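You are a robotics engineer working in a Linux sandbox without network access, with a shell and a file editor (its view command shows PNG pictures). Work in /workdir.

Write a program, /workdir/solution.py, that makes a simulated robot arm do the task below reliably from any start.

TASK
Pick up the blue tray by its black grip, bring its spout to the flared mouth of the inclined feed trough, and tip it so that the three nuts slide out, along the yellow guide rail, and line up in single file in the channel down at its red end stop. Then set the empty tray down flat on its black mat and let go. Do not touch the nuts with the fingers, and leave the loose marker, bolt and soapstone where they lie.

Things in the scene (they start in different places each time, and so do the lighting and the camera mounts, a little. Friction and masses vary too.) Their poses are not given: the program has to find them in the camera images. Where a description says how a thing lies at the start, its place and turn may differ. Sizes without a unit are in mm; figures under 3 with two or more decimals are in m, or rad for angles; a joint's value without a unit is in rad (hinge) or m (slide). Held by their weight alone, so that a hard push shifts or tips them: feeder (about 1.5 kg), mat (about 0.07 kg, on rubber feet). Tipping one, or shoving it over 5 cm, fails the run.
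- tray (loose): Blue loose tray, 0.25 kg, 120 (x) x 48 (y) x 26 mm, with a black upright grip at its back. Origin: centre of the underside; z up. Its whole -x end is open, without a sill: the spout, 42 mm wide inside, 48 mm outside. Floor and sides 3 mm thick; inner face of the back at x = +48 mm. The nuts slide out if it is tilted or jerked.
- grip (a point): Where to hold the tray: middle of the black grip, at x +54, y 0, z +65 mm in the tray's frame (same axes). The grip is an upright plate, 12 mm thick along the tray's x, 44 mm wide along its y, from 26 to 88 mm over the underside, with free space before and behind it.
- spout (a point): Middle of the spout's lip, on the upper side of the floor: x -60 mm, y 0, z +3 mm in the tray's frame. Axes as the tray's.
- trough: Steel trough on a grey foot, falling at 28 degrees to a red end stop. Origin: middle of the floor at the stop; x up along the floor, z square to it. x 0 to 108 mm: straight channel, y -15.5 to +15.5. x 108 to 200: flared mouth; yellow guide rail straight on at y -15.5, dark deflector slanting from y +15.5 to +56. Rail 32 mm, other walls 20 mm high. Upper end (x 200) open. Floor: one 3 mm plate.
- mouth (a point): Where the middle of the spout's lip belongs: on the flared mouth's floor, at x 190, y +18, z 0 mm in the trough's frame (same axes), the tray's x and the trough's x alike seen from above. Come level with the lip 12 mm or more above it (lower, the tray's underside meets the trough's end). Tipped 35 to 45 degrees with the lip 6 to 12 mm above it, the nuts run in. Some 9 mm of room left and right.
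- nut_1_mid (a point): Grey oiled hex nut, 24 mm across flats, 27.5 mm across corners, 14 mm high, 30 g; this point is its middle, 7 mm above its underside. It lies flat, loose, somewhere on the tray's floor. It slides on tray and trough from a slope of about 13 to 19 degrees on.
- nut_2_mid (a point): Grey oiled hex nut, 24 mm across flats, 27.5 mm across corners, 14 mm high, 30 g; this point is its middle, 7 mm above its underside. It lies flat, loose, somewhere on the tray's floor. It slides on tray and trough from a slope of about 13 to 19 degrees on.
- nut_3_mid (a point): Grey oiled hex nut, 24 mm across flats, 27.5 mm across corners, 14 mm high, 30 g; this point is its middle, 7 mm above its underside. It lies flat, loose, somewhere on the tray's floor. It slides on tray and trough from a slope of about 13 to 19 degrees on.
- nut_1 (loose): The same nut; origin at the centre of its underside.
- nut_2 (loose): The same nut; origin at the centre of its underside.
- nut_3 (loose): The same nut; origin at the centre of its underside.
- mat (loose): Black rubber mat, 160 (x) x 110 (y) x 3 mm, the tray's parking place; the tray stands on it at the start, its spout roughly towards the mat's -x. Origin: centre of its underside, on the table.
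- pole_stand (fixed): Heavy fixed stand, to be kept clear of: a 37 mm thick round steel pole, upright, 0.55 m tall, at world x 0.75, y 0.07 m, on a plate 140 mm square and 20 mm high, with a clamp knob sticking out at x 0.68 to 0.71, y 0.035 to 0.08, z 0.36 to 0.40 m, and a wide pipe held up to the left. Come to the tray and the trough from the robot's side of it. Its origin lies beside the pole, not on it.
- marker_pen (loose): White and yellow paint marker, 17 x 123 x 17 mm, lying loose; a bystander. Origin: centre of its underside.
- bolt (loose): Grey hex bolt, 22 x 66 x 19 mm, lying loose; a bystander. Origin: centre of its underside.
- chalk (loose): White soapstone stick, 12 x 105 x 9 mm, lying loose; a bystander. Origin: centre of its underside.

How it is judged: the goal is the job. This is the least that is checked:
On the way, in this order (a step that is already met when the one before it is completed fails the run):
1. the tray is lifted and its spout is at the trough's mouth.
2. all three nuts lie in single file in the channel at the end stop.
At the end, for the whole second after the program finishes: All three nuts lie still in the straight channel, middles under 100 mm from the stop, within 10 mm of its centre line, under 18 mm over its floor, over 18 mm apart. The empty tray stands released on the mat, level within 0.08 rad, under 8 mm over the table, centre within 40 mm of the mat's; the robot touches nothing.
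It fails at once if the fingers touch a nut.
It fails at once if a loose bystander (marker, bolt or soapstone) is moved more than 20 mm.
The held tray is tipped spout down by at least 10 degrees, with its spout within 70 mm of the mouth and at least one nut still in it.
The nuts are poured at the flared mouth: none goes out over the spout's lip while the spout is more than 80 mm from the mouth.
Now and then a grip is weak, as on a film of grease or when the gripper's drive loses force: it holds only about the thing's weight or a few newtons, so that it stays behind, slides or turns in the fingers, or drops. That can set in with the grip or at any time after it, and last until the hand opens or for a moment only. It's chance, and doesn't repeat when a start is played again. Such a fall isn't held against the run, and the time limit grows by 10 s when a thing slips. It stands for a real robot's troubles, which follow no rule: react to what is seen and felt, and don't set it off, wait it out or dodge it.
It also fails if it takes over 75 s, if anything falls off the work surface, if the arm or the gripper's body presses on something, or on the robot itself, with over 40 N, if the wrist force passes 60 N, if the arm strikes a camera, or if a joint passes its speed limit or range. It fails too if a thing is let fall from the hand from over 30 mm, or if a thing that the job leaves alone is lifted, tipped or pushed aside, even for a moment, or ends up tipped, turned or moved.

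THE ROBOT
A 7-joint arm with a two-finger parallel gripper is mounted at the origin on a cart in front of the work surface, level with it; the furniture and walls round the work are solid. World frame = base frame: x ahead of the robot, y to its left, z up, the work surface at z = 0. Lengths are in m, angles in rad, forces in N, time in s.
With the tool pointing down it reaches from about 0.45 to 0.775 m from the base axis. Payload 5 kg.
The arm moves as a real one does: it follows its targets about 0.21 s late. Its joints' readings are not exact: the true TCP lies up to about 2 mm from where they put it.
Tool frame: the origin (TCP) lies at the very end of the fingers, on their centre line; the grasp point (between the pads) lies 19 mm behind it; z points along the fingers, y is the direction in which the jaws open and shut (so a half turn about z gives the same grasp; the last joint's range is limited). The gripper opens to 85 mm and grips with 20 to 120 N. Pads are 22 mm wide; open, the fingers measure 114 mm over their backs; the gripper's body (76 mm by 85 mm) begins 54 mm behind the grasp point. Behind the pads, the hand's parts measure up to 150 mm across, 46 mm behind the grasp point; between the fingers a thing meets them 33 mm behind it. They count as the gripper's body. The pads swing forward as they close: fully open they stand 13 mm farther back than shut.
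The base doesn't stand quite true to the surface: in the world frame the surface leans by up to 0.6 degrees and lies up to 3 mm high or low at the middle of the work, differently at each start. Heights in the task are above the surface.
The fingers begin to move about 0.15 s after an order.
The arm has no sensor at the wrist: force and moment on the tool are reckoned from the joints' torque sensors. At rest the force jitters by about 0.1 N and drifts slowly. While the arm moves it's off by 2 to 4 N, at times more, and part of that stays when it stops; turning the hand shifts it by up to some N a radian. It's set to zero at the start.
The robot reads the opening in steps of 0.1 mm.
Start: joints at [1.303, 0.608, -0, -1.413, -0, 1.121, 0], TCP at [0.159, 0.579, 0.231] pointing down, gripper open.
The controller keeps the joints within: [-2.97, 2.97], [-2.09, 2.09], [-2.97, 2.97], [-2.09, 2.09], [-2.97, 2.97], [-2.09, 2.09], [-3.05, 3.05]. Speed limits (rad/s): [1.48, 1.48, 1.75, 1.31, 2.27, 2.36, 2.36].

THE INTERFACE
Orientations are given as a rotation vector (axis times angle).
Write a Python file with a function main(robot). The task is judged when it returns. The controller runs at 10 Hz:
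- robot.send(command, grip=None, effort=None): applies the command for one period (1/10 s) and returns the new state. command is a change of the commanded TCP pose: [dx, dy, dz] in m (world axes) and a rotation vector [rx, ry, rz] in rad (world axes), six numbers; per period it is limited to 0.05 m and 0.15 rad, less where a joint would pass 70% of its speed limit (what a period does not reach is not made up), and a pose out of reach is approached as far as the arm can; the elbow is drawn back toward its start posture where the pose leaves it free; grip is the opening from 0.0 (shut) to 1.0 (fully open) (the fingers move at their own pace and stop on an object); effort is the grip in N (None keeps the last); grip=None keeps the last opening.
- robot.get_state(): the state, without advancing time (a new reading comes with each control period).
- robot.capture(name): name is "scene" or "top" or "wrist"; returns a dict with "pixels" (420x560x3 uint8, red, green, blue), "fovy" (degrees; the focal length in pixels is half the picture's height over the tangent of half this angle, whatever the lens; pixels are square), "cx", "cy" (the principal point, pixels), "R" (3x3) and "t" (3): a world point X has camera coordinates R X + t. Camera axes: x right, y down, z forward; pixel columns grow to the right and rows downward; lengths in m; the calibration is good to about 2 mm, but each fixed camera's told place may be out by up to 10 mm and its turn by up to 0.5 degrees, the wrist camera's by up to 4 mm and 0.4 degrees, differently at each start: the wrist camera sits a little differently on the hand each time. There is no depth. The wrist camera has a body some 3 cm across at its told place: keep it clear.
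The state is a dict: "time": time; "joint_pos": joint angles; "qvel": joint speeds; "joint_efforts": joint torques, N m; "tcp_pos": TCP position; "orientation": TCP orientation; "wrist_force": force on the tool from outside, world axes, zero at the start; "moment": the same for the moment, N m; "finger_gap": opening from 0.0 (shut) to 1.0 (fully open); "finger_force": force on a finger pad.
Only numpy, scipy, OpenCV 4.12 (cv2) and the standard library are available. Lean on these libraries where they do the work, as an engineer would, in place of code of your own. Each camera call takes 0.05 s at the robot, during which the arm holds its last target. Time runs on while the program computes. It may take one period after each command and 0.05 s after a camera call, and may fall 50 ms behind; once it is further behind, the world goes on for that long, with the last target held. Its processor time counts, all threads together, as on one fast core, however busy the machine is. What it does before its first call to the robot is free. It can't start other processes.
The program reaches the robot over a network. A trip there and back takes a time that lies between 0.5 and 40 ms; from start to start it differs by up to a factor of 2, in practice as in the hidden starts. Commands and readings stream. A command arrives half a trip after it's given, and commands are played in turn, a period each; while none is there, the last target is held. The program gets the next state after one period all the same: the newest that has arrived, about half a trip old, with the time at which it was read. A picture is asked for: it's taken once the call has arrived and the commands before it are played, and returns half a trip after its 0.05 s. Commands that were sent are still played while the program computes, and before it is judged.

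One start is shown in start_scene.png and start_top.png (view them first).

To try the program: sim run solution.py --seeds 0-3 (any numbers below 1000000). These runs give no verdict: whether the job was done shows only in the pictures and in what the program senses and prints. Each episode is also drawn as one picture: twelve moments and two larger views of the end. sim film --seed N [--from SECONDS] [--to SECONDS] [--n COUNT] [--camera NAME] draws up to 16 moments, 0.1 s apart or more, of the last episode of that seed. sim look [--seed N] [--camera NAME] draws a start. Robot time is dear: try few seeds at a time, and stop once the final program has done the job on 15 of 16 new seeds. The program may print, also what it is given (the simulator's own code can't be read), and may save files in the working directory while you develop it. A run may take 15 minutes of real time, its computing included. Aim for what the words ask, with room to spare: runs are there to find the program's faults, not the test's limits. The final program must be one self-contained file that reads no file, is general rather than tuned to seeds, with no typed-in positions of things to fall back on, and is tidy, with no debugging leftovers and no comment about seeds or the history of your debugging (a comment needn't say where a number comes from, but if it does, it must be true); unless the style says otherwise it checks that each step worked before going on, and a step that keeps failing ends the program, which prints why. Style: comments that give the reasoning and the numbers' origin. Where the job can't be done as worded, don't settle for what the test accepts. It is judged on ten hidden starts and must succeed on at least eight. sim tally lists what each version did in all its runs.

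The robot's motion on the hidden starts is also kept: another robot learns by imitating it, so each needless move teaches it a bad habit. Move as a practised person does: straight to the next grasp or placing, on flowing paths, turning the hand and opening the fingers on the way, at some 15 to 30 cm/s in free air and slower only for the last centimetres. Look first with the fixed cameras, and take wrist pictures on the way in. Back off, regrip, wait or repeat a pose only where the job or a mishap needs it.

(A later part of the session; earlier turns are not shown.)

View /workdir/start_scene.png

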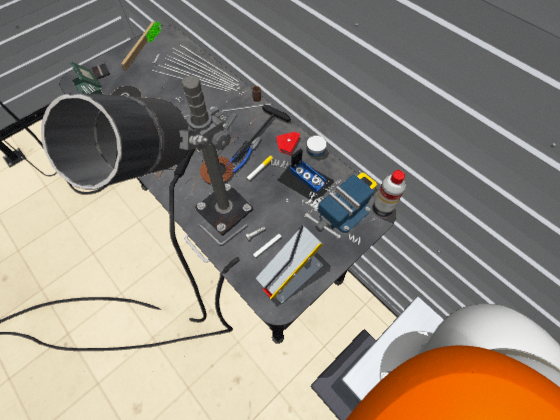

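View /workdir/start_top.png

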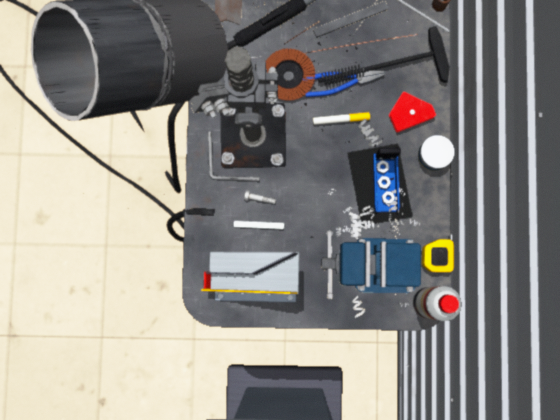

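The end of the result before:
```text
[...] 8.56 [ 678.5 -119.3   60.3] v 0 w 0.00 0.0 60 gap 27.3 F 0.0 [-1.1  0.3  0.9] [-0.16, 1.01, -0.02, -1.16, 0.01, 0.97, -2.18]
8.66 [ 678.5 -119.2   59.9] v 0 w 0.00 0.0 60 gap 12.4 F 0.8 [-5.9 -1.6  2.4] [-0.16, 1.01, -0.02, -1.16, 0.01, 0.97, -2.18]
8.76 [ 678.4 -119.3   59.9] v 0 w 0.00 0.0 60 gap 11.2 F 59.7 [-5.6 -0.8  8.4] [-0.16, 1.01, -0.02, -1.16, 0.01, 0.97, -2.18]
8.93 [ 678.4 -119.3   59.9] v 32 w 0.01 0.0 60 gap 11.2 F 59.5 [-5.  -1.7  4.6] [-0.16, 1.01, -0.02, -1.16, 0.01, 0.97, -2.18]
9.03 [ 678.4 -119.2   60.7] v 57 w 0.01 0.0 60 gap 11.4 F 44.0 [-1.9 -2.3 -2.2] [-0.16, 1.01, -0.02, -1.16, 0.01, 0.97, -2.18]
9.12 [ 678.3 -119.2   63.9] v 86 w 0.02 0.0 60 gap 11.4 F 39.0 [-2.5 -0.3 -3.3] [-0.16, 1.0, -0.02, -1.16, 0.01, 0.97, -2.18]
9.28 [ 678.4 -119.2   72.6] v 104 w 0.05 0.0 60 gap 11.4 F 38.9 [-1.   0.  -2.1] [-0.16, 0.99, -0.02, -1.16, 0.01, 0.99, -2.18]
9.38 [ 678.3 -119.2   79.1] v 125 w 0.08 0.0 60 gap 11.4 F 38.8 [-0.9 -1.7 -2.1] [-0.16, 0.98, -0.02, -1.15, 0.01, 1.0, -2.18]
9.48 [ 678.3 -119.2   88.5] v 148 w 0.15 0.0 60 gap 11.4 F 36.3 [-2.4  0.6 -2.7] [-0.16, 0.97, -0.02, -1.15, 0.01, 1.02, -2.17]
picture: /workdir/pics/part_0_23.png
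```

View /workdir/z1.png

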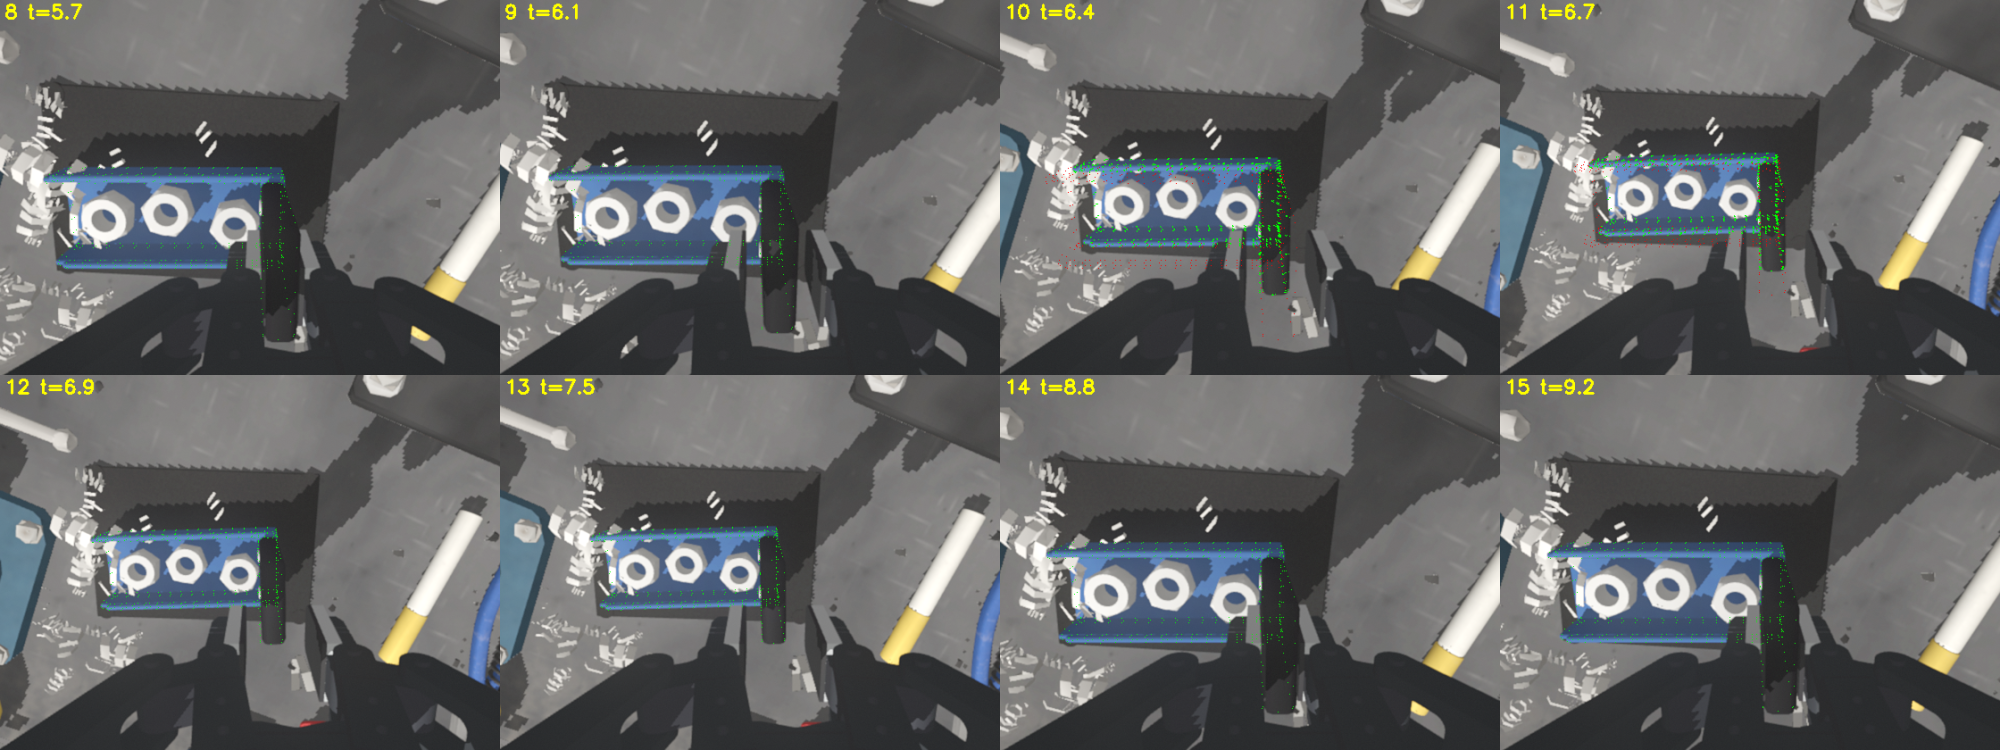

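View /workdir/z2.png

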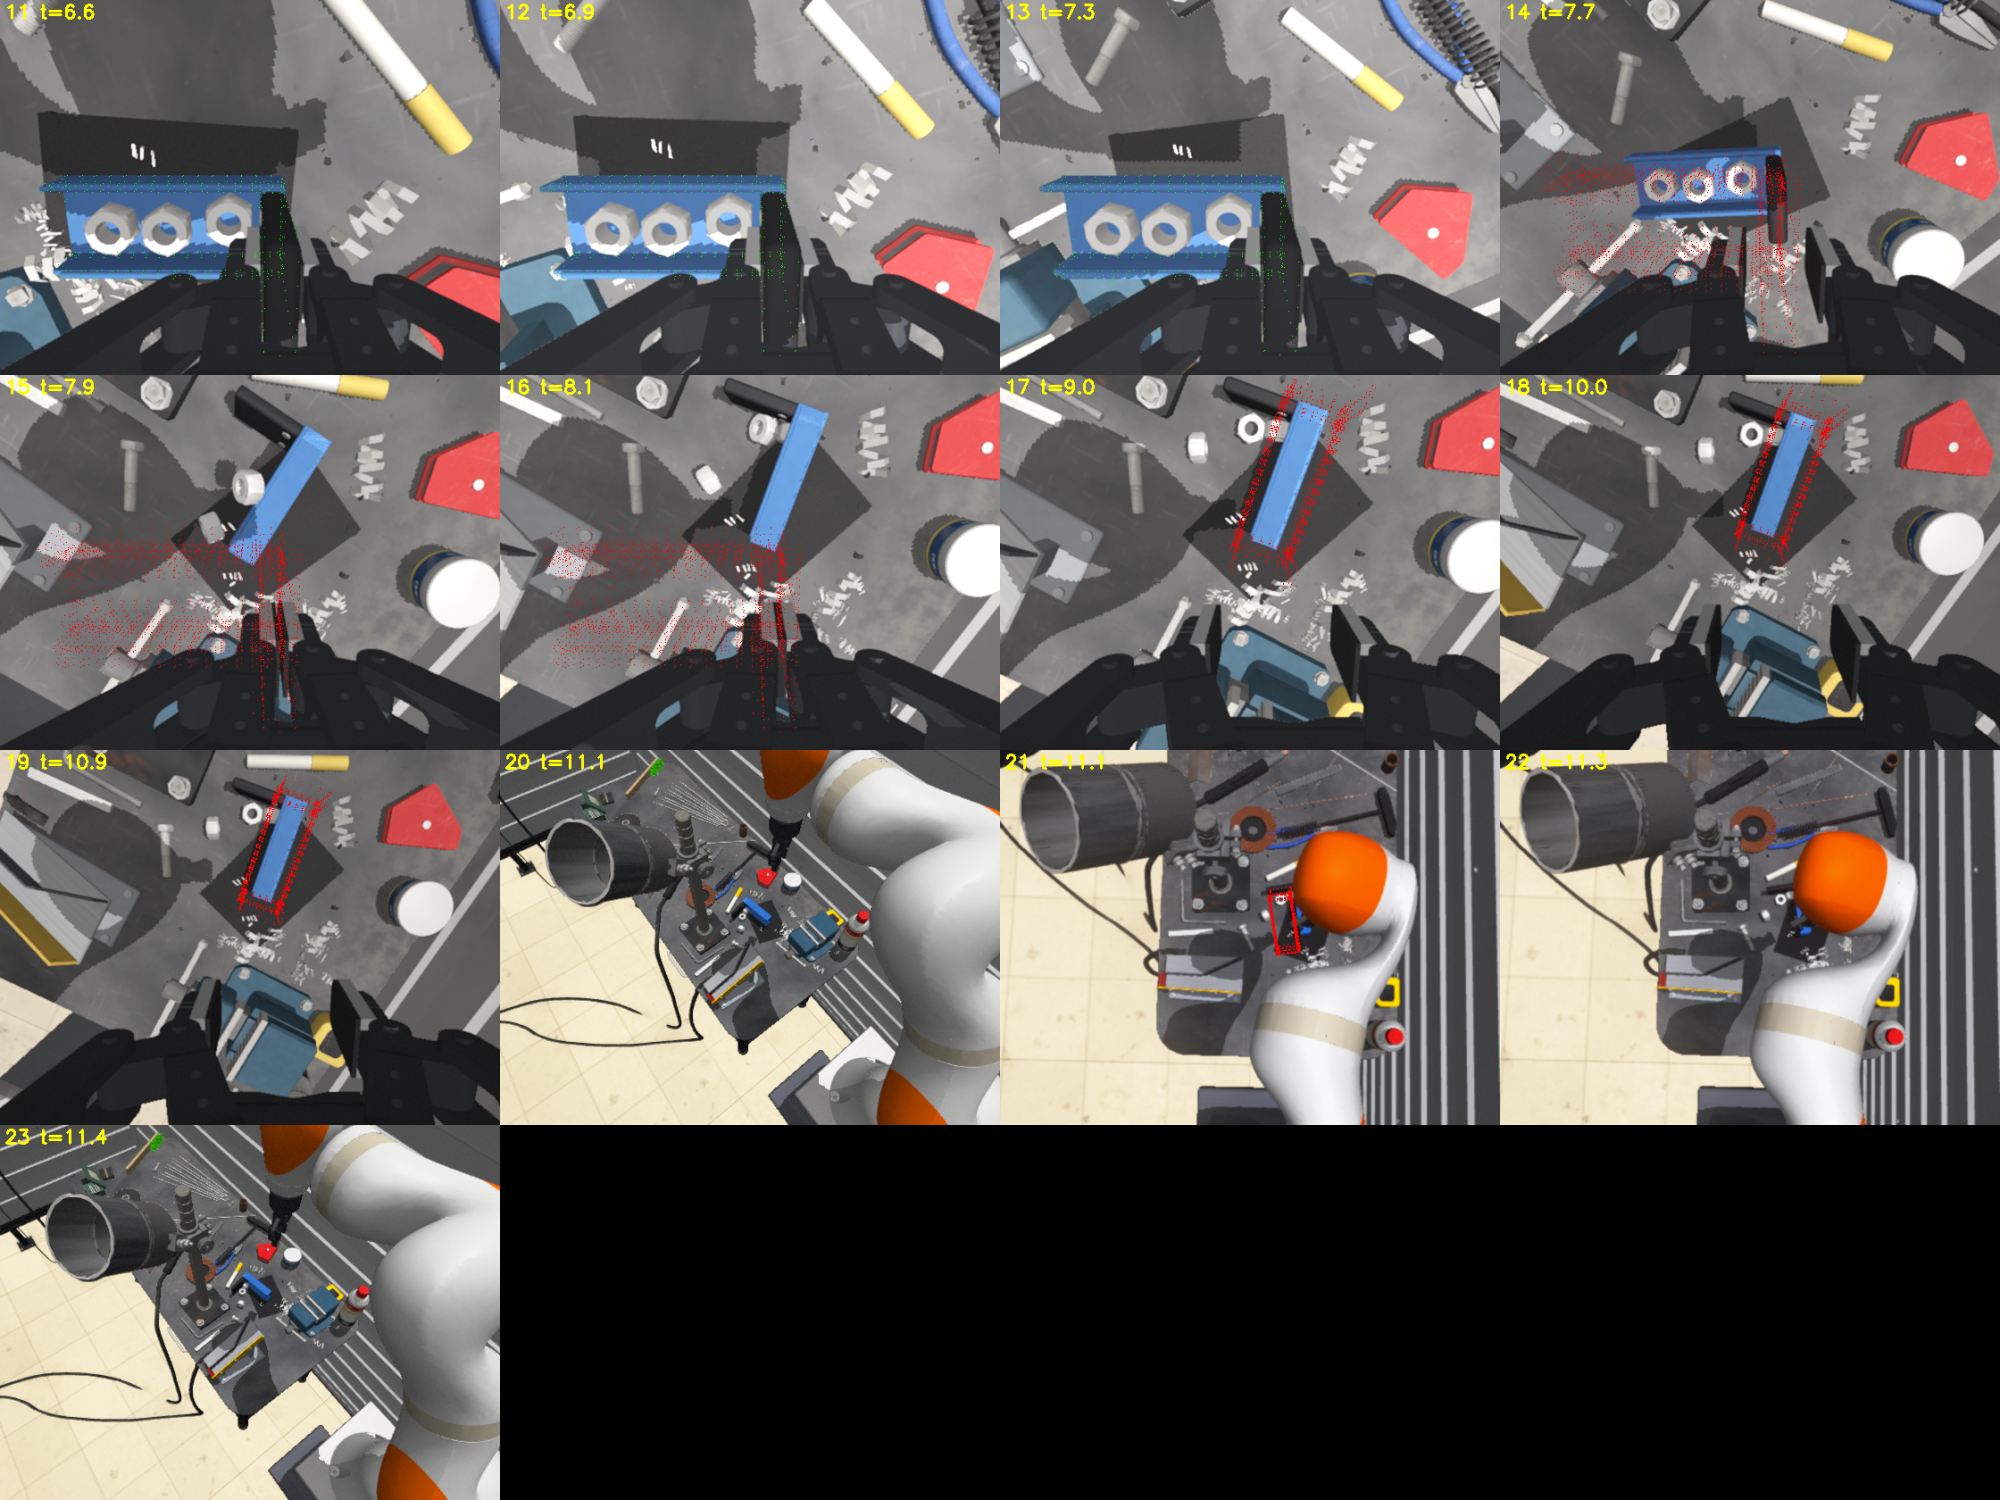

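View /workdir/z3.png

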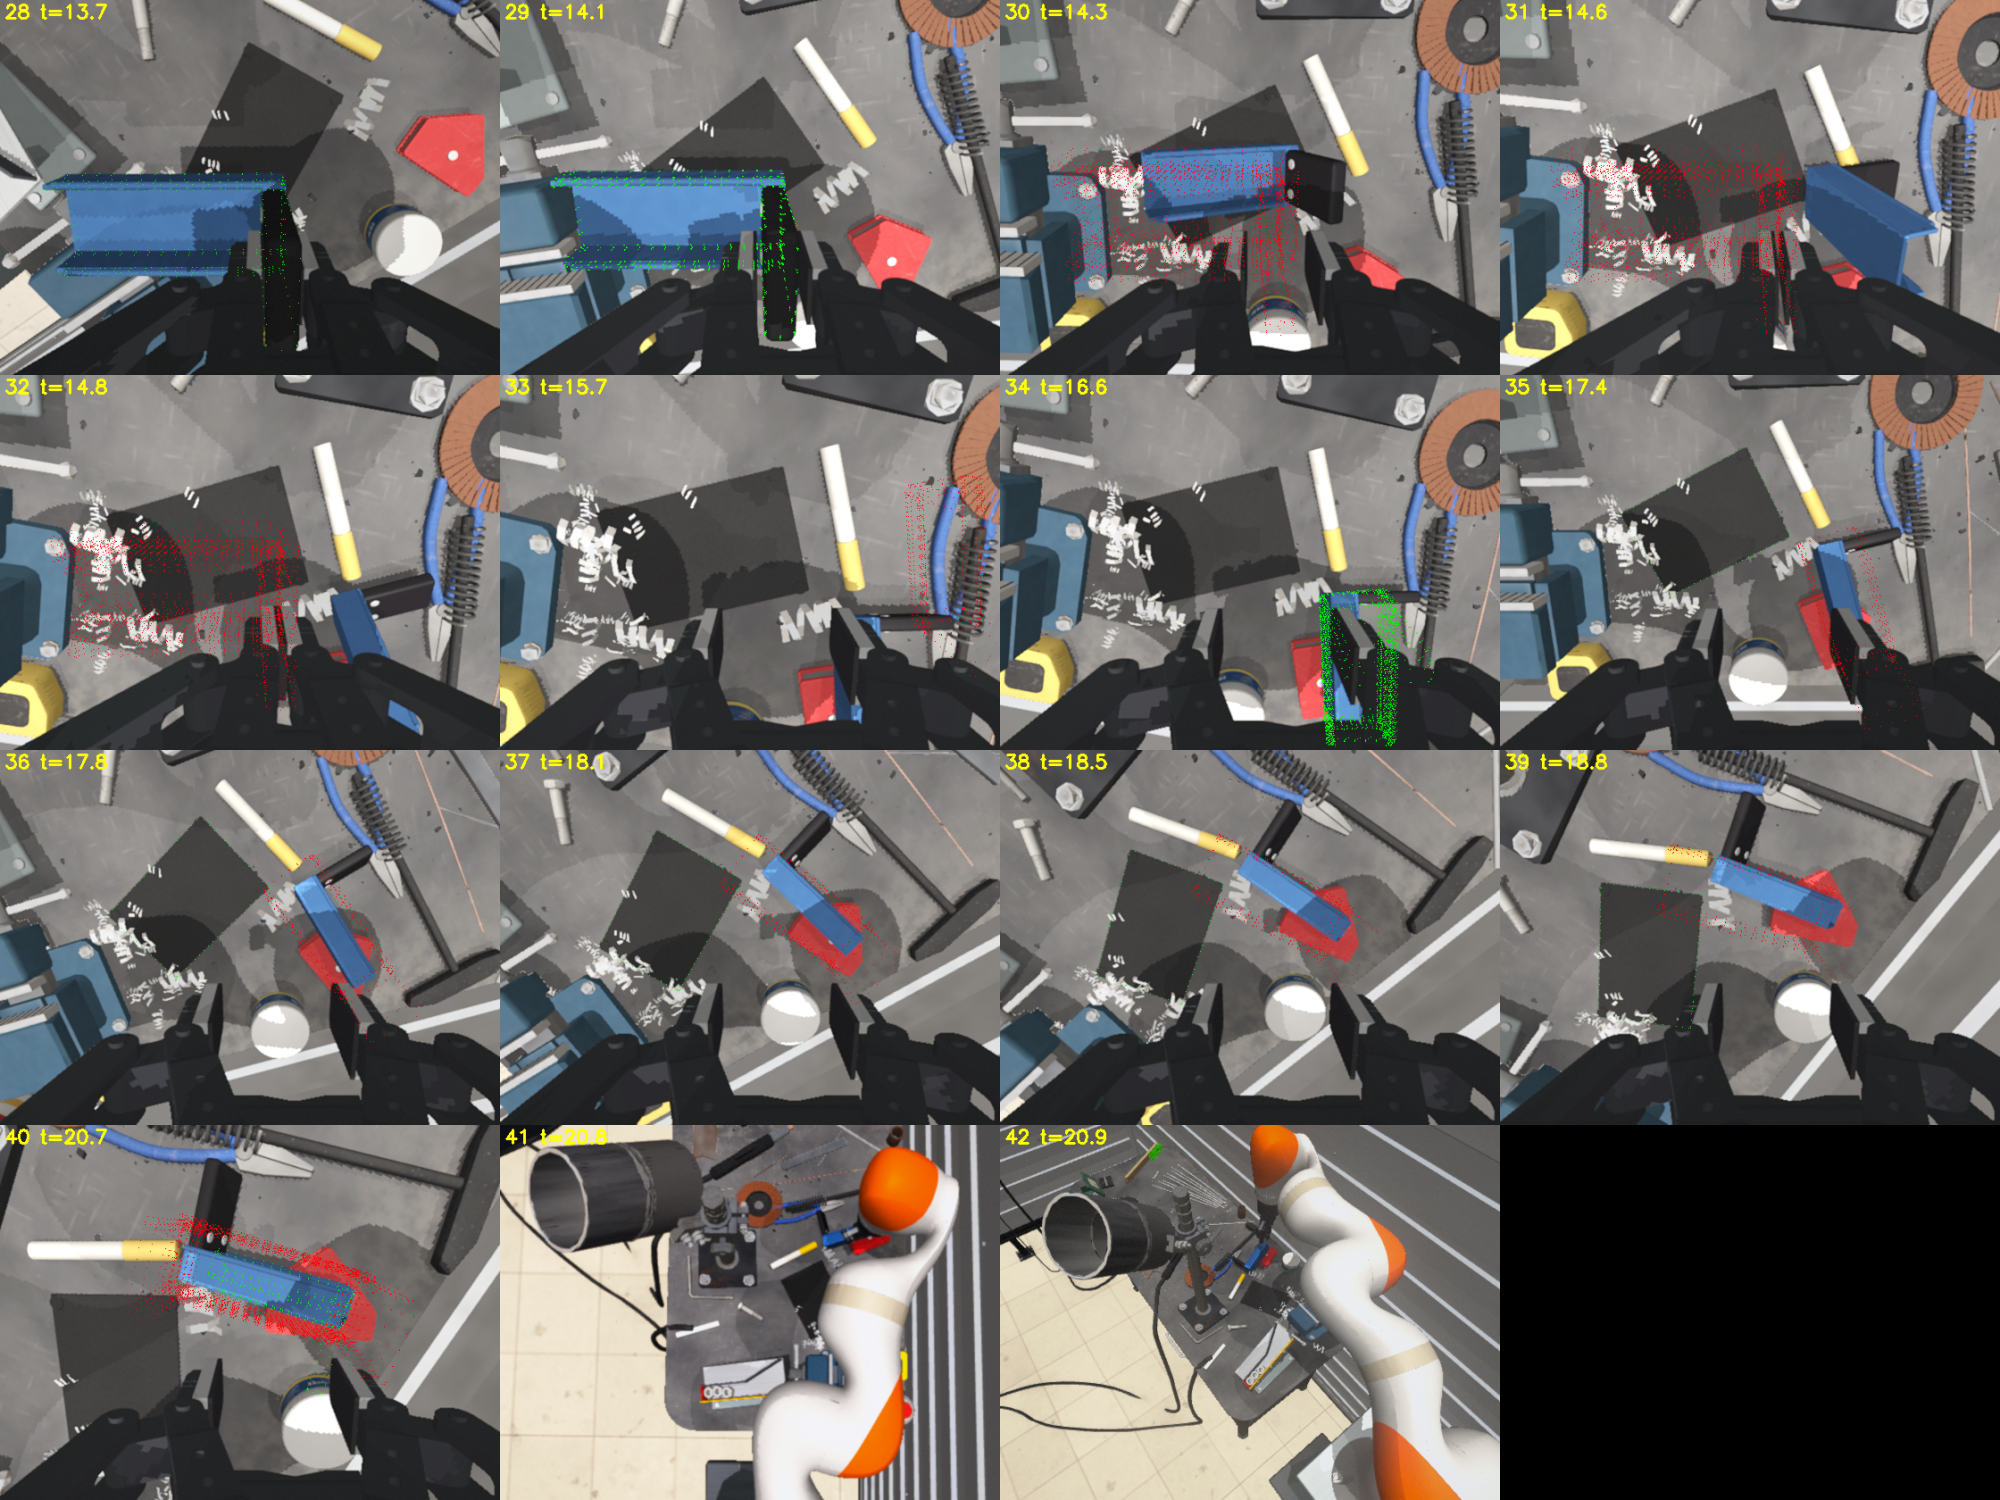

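```bash
cd /workdir; python3 show.py 18 f 0 5.5; python3 show.py 18 fp 11.5 21 | cut -c1-150; python3 show.py 18 s 9.5 15 | cut -c1-130
```

View /workdir/z.png

View /workdir/pics/part_0_23.png

```text
2 0.17 top trough  0.90 [413.6 172.5  38.5] [-88.8 -28.    0.5] sd [7.6 7.8 1.5] cam [0. 0. 0.] dz 0.6
2 0.17 scene trough  0.94 [414.3 177.2  39.7] [-89.1 -28.    0.6] sd [5.5 5.4 1.5] cam [0. 0. 0.] dz 0.6
2 0.17 top tray  0.96 [ 626.9 -146.7   10.3] [25.3 -0.5 -0.3] sd [4.9 5.  0.5] cam [0. 0. 0.] dz 0.6
2 0.17 scene tray  0.97 [ 626.4 -146.    11.7] [25.2 -0.5 -0.4] sd [4.9 4.9 0.5] cam [0. 0. 0.] dz -0.1
2 0.17 top tray  0.77 [ 624.6 -148.4   10. ] [-155.1    0.5    0.2] sd [4.9 5.  0.5] cam [0. 0. 0.] dz 0.6
2 0.17 scene tray  0.71 [ 624.  -148.2   11.2] [-155.2    0.6    0.3] sd [4.9 5.  0.5] cam [0. 0. 0.] dz 0.0
2 0.17 top mat  0.85 [ 627.8 -135.4    8.2] [21.8 -0.5 -0.4] sd [4.4 4.4 0.1] cam [0. 0. 0.] dz -0.0
2 0.17 top mat  0.85 [ 627.8 -135.4    8.3] [21.9 -0.5 -0.4] sd [4.5 4.4 0.1] cam [0. 0. 0.] dz -0.0
3 2.81 wrist trough  0.96 [417.4 180.9  36.6] [-89.3 -28.3   0.8] sd [2.5 2.4 1.3] cam [-0.6  2.8 -2.6] dz -0.6
4 3.17 wrist trough  0.98 [417.9 181.1  36.8] [-89.3 -28.2   0.9] sd [2.4 2.4 1.3] cam [-0.3  2.5 -2.9] dz -0.7
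5 3.62 wrist tray  0.91 [ 628.2 -144.    10.8] [24.8 -0.5 -0.5] sd [2.3 2.3 0.5] cam [ 0.1  2.8 -2.7] dz -1.0
5 3.62 wrist mat  0.68 [ 630.4 -130.7    7.4] [21.9 -0.5 -0.5] sd [2.3 2.3 0.1] cam [ 0.3  2.8 -2.7] dz -0.8
6 3.99 wrist tray  0.99 [ 628.9 -143.8   10.8] [24.6 -0.5 -0.6] sd [2.2 2.2 0.5] cam [ 0.3  2.6 -2.5] dz -0.9
6 3.99 wrist mat  0.72 [ 631.1 -130.3    7.6] [21.9 -0.5 -0.6] sd [2.2 2.2 0.1] cam [ 0.5  2.6 -2.6] dz -0.8
7 4.36 wrist tray  0.97 [ 629.4 -143.2   10.9] [24.6 -0.4 -0.6] sd [2.2 2.2 0.5] cam [ 0.3  2.4 -2.5] dz -0.8
7 4.36 wrist mat  0.72 [ 631.6 -129.9    7.8] [21.8 -0.5 -0.7] sd [2.1 2.1 0.1] cam [ 0.5  2.3 -2.7] dz -0.7
[(14.6, 0.0)]
22 11.71 wrist tray H 0.90 [ 0.4 -0.1 -2.1] [ 0.2 -0.1 -0.8] sd [0.2 0.7 1. ] cam [ 0.7  3.4 -6. ] dz -0.4
22 11.71 wrist trough H 1.00 [420.7 181.8  39. ] [-89.5 -28.3   1. ] sd [0.8 0.8 0.9] cam [ 1.   3.2 -5.2] dz -0.5
23 12.07 wrist tray H 0.85 [ 0.4 -0.  -2. ] [ 0.2 -0.1 -0.9] sd [0.2 0.7 1. ] cam [ 0.7  3.6 -5.9] dz -0.4
23 12.07 wrist trough H 1.00 [420.6 182.1  39. ] [-89.5 -28.3   0.9] sd [0.7 0.7 0.9] cam [ 1.   3.2 -5.2] dz -0.6
24 12.43 wrist tray H 0.91 [ 0.3  0.  -2.2] [ 0.2 -0.2 -0.9] sd [0.2 0.6 1. ] cam [ 0.7  3.5 -5.9] dz -0.5
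25 12.89 wrist tray H 0.92 [ 0.4  0.1 -2.2] [ 0.2 -0.1 -0.9] sd [0.2 0.6 1. ] cam [ 0.6  3.5 -6. ] dz -0.5
26 13.36 wrist tray H 0.91 [ 0.4  0.  -2.1] [ 0.2 -0.1 -0.9] sd [0.2 0.6 1. ] cam [ 0.6  3.5 -6. ] dz -0.5
27 13.82 wrist tray H 0.88 [ 0.4  0.  -2.2] [ 0.2 -0.1 -0.8] sd [0.2 0.6 1. ] cam [ 0.6  3.5 -6. ] dz -0.5
28 14.28 wrist tray H 0.90 [ 0.4  0.  -2.2] [ 0.2 -0.  -0.9] sd [0.2 0.6 1. ] cam [ 0.6  3.5 -6. ] dz -0.5
29 14.63 wrist tray H 0.91 [ 0.3  0.  -2.4] [ 0.2  0.  -0.8] sd [0.2 0.6 1. ] cam [ 0.7  3.5 -6. ] dz -0.5
30 15.09 wrist tray H 0.92 [ 0.3 -0.  -2.4] [ 0.1  0.1 -0.9] sd [0.2 0.6 1. ] cam [ 0.7  3.5 -6.1] dz -0.5
31 15.56 wrist tray H 0.88 [ 0.3  0.  -2.2] [ 0.2 -0.  -0.9] sd [0.2 0.6 1. ] cam [ 0.7  3.5 -6. ] dz -0.5
32 16.02 wrist tray H 0.87 [ 0.3  0.1 -1.9] [ 0.2 -0.1 -0.9] sd [0.2 0.6 1. ] cam [ 0.7  3.5 -5.8] dz -0.5
33 16.48 wrist tray H 0.90 [ 0.4  0.  -2.3] [ 0.2  0.  -0.9] sd [0.2 0.6 1. ] cam [ 0.7  3.5 -6. ] dz -0.5
34 16.94 wrist tray H 0.91 [ 0.3  0.1 -2. ] [ 0.3 -0.  -0.8] sd [0.2 0.6 1. ] cam [ 0.7  3.5 -5.9] dz -0.5
35 17.40 wrist tray H 0.90 [ 0.4  0.1 -2. ] [ 0.2  0.1 -0.7] sd [0.2 0.6 1. ] cam [ 0.6  3.5 -5.9] dz -0.5
36 17.86 wrist tray H 0.87 [ 0.4  0.2 -2. ] [ 0.2  0.1 -0.8] sd [0.2 0.6 1. ] cam [ 0.6  3.6 -5.9] dz -0.5
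37 18.32 wrist tray H 0.95 [ 0.4  0.1 -2.2] [ 0.3  0.  -0.8] sd [0.2 0.6 1. ] cam [ 0.6  3.6 -6. ] dz -0.5
38 19.39 wrist tray  0.82 [ 632.1 -130.    14. ] [25.1  0.  -0.7] sd [0.8 0.9 0.7] cam [ 1.   3.2 -5.1] dz -0.5
[(14.6, 0.0)]
9.64 [ 678.3 -119.1  106.3] v 168 w 0.25 0.0 60 gap 11.1 F 63.4 [-2.2 -0.9 -3.5] [-0.16, 0.95, -0.02, -1.14, 0.01, 1.05, -2.16]
9.74 [ 677.9 -119.2  117.5] v 183 w 0.41 0.0 60 gap 11.1 F 63.3 [-1.7  0.9 -3.1] [-0.16, 0.93, -0.02, -1.14, 0.02, 1.07, -2.15]
9.84 [ 677.4 -119.2  132.3] v 185 w 0.63 0.0 60 gap 11.1 F 63.4 [-1.6  1.3 -2.2] [-0.16, 0.92, -0.03, -1.13, 0.02, 1.09, -2.13]
10.00 [ 675.8 -119.4  156.9] v 169 w 0.87 0.0 60 gap 11.1 F 63.4 [-2.7  0.  -2. ] [-0.15, 0.88, -0.04, -1.13, 0.03, 1.13, -2.07]
10.10 [ 673.7 -119.5  169.7] v 139 w 1.07 0.0 60 gap 11.1 F 63.4 [-0.8 -1.  -2.9] [-0.15, 0.87, -0.05, -1.13, 0.04, 1.15, -2.02]
10.20 [ 670.1 -119.8  183. ] v 113 w 1.18 0.0 60 gap 11.1 F 63.4 [-0.3 -0.1 -2. ] [-0.14, 0.84, -0.06, -1.13, 0.05, 1.17, -1.95]
10.36 [ 662.4 -120.3  199.4] v 102 w 1.22 0.0 60 gap 11.1 F 63.4 [ 0.2 -0.2 -0.6] [-0.13, 0.81, -0.09, -1.15, 0.07, 1.19, -1.82]
10.46 [ 656.8 -120.7  205.5] v 103 w 1.22 0.0 60 gap 11.1 F 63.4 [ 0.2  2.3 -2.4] [-0.12, 0.79, -0.11, -1.17, 0.08, 1.19, -1.74]
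10.56 [ 649.2 -121.1  210.3] v 109 w 1.19 0.0 60 gap 11.1 F 63.4 [ 1.2  1.3 -2. ] [-0.11, 0.77, -0.13, -1.2, 0.1, 1.18, -1.65]
10.72 [ 635.4 -122.   215.1] v 117 w 1.15 0.0 60 gap 11.1 F 63.4 [-0.1  0.  -2.3] [-0.1, 0.74, -0.16, -1.25, 0.12, 1.17, -1.5]
10.82 [ 627.5 -122.5  216.4] v 125 w 1.11 0.0 60 gap 11.1 F 63.4 [ 1.7  1.8 -2.5] [-0.09, 0.72, -0.17, -1.28, 0.13, 1.16, -1.43]
10.93 [ 617.3 -123.   217.2] v 133 w 1.05 0.0 60 gap 11.1 F 63.4 [ 1.4  1.9 -0.7] [-0.08, 0.7, -0.19, -1.32, 0.13, 1.14, -1.34]
11.09 [ 599.5 -123.9  217.8] v 141 w 1.00 0.0 60 gap 11.1 F 63.4 [ 1.3  0.6 -2.2] [-0.07, 0.66, -0.22, -1.38, 0.15, 1.12, -1.2]
11.19 [ 589.8 -124.3  217.8] v 146 w 0.95 0.0 60 gap 11.1 F 63.4 [ 2.2  0.3 -2. ] [-0.06, 0.64, -0.23, -1.42, 0.15, 1.11, -1.14]
11.29 [ 577.6 -124.7  217.9] v 150 w 0.90 0.0 60 gap 11.1 F 63.4 [ 2.9  1.1 -1.4] [-0.05, 0.61, -0.24, -1.46, 0.16, 1.09, -1.06]
11.45 [ 557.7 -125.4  217.9] v 150 w 0.86 0.0 60 gap 11.1 F 63.4 [ 1.8  2.  -2.6] [-0.04, 0.58, -0.26, -1.53, 0.16, 1.06, -0.95]
11.55 [ 546.5 -125.6  217.7] v 151 w 0.82 0.0 60 gap 11.1 F 63.4 [ 4.8 -1.2 -3. ] [-0.03, 0.55, -0.27, -1.56, 0.17, 1.05, -0.89]
11.65 [ 533.3 -126.   217.4] v 150 w 0.78 0.0 60 gap 11.1 F 63.4 [ 2.9  1.4 -2.3] [-0.03, 0.53, -0.28, -1.61, 0.17, 1.03, -0.83]
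11.81 [ 512.7 -126.2  216.7] v 149 w 0.74 0.0 60 gap 11.1 F 63.4 [ 3.7  0.2 -2.8] [-0.02, 0.49, -0.3, -1.67, 0.17, 1.01, -0.73]
11.91 [ 501.6 -126.2  216. ] v 145 w 0.70 0.0 60 gap 11.1 F 63.4 [ 3.4  1.2 -1. ] [-0.02, 0.47, -0.3, -1.71, 0.16, 0.99, -0.68]
12.01 [ 488.7 -126.   214.9] v 138 w 0.65 0.0 60 gap 11.1 F 63.4 [ 5.9 -1.9 -1.5] [-0.01, 0.45, -0.31, -1.74, 0.16, 0.97, -0.62]
12.17 [ 469.4 -124.8  212. ] v 126 w 0.54 0.0 60 gap 11.1 F 63.4 [ 3.5 -0.2 -1.6] [-0.0, 0.41, -0.32, -1.8, 0.16, 0.95, -0.53]
12.27 [ 460.  -123.2  209.3] v 105 w 0.29 0.0 60 gap 11.1 F 63.4 [ 3.5 -2.7 -1.4] [-0.0, 0.4, -0.32, -1.83, 0.16, 0.93, -0.49]
12.37 [ 451.7 -119.8  204.8] v 105 w 0.08 0.0 60 gap 11.1 F 63.4 [ 3.5 -0.9 -0.3] [0.0, 0.39, -0.32, -1.87, 0.15, 0.91, -0.45]
12.53 [ 444.1 -111.4  196.8] v 71 w 0.01 0.0 60 gap 11.1 F 63.4 [ 2.9 -2.2 -2. ] [0.01, 0.38, -0.32, -1.9, 0.15, 0.88, -0.4]
12.62 [ 442.3 -106.5  193.4] v 24 w 0.00 0.0 60 gap 11.1 F 63.4 [ 3.1 -0.8 -1.6] [0.02, 0.38, -0.31, -1.91, 0.15, 0.87, -0.38]
12.72 [ 441.6 -102.4  190.9] v 8 w 0.07 0.0 60 gap 11.1 F 63.4 [ 2.5 -1.3 -1.1] [0.03, 0.38, -0.31, -1.92, 0.15, 0.86, -0.37]
12.82 [ 441.2 -100.1  189.8] v 22 w 0.21 0.0 60 gap 11.1 F 63.4 [ 4.6 -1.7 -2.2] [0.03, 0.38, -0.31, -1.92, 0.15, 0.86, -0.36]
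12.99 [441.  -98.1 190.7] v 37 w 0.35 0.0 60 gap 11.1 F 63.4 [ 2.2 -1.9 -3.1] [0.04, 0.38, -0.3, -1.93, 0.12, 0.85, -0.32]
13.09 [440.9 -97.  192.2] v 50 w 0.47 0.0 60 gap 11.1 F 63.4 [ 1.6 -2.  -1.7] [0.06, 0.37, -0.31, -1.93, 0.1, 0.85, -0.29]
13.19 [440.7 -95.3 195. ] v 52 w 0.50 0.0 60 gap 11.1 F 63.4 [ 5.3 -1.3 -2.4] [0.1, 0.36, -0.32, -1.93, 0.06, 0.85, -0.24]
13.29 [440.5 -92.8 198.5] v 53 w 0.50 0.0 60 gap 11.1 F 63.4 [ 2.5 -1.7 -3.6] [0.14, 0.36, -0.33, -1.94, 0.01, 0.85, -0.18]
13.46 [440.5 -88.4 204.5] v 54 w 0.50 0.0 60 gap 11.1 F 63.4 [ 3.  -1.2 -2. ] [0.21, 0.35, -0.35, -1.94, -0.08, 0.85, -0.07]
13.56 [440.5 -86.2 207.5] v 55 w 0.50 0.0 60 gap 11.1 F 63.4 [ 2.4 -2.  -1.8] [0.25, 0.35, -0.36, -1.94, -0.13, 0.86, -0.01]
13.66 [440.3 -83.2 211.1] v 56 w 0.50 0.0 60 gap 11.1 F 63.4 [ 5.2 -0.9 -2.5] [0.29, 0.34, -0.36, -1.94, -0.18, 0.87, 0.06]
13.76 [440.2 -79.8 214.9] v 57 w 0.49 0.0 60 gap 11.1 F 63.4 [ 4.1 -1.3 -3.3] [0.33, 0.34, -0.37, -1.94, -0.24, 0.88, 0.13]
13.92 [440.4 -74.2 220.5] v 58 w 0.49 0.0 60 gap 11.1 F 63.4 [ 3.7 -1.6 -3.9] [0.4, 0.35, -0.38, -1.94, -0.31, 0.91, 0.23]
14.02 [440.3 -71.2 223.6] v 59 w 0.49 0.0 60 gap 11.0 F 64.1 [ 3.8 -1.1 -3.7] [0.43, 0.35, -0.38, -1.94, -0.35, 0.93, 0.28]
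14.12 [440.3 -67.5 227. ] v 59 w 0.49 0.0 60 gap 11.0 F 65.7 [ 3.9 -0.5 -2.7] [0.47, 0.36, -0.38, -1.94, -0.4, 0.95, 0.34]
14.22 [440.3 -63.2 230.5] v 57 w 0.47 0.0 60 gap 11.0 F 65.3 [ 5.   0.4 -2.4] [0.5, 0.37, -0.38, -1.93, -0.44, 0.98, 0.4]
14.38 [440.4 -56.8 235.6] v 41 w 0.34 0.0 60 gap 11.0 F 65.5 [ 3.   0.4 -1.5] [0.55, 0.39, -0.38, -1.92, -0.49, 1.02, 0.48]
14.47 [440.4 -53.9 238. ] v 25 w 0.20 0.0 60 gap 11.0 F 65.6 [ 5.2 -1.2 -1.8] [0.57, 0.4, -0.38, -1.92, -0.52, 1.04, 0.51]
14.57 [440.5 -51.2 240. ] v 8 w 0.07 0.0 60 gap 11.0 F 65.6 [ 4.3 -2.2 -2.8] [0.59, 0.41, -0.38, -1.91, -0.54, 1.06, 0.54]
14.73 [440.6 -48.7 241.8] v 18 w 0.12 0.0 60 gap 11.0 F 65.6 [ 4.4  0.7 -3.1] [0.61, 0.42, -0.38, -1.91, -0.55, 1.08, 0.56]
14.83 [440.6 -48.8 242.2] v 35 w 0.23 0.0 60 gap 11.0 F 65.6 [ 3.3  1.5 -2.7] [0.61, 0.42, -0.38, -1.91, -0.55, 1.08, 0.56]
14.93 [440.6 -50.5 242.3] v 65 w 0.43 0.0 60 gap 11.0 F 65.6 [ 4.7  0.3 -2.9] [0.6, 0.41, -0.38, -1.91, -0.55, 1.07, 0.55]
```

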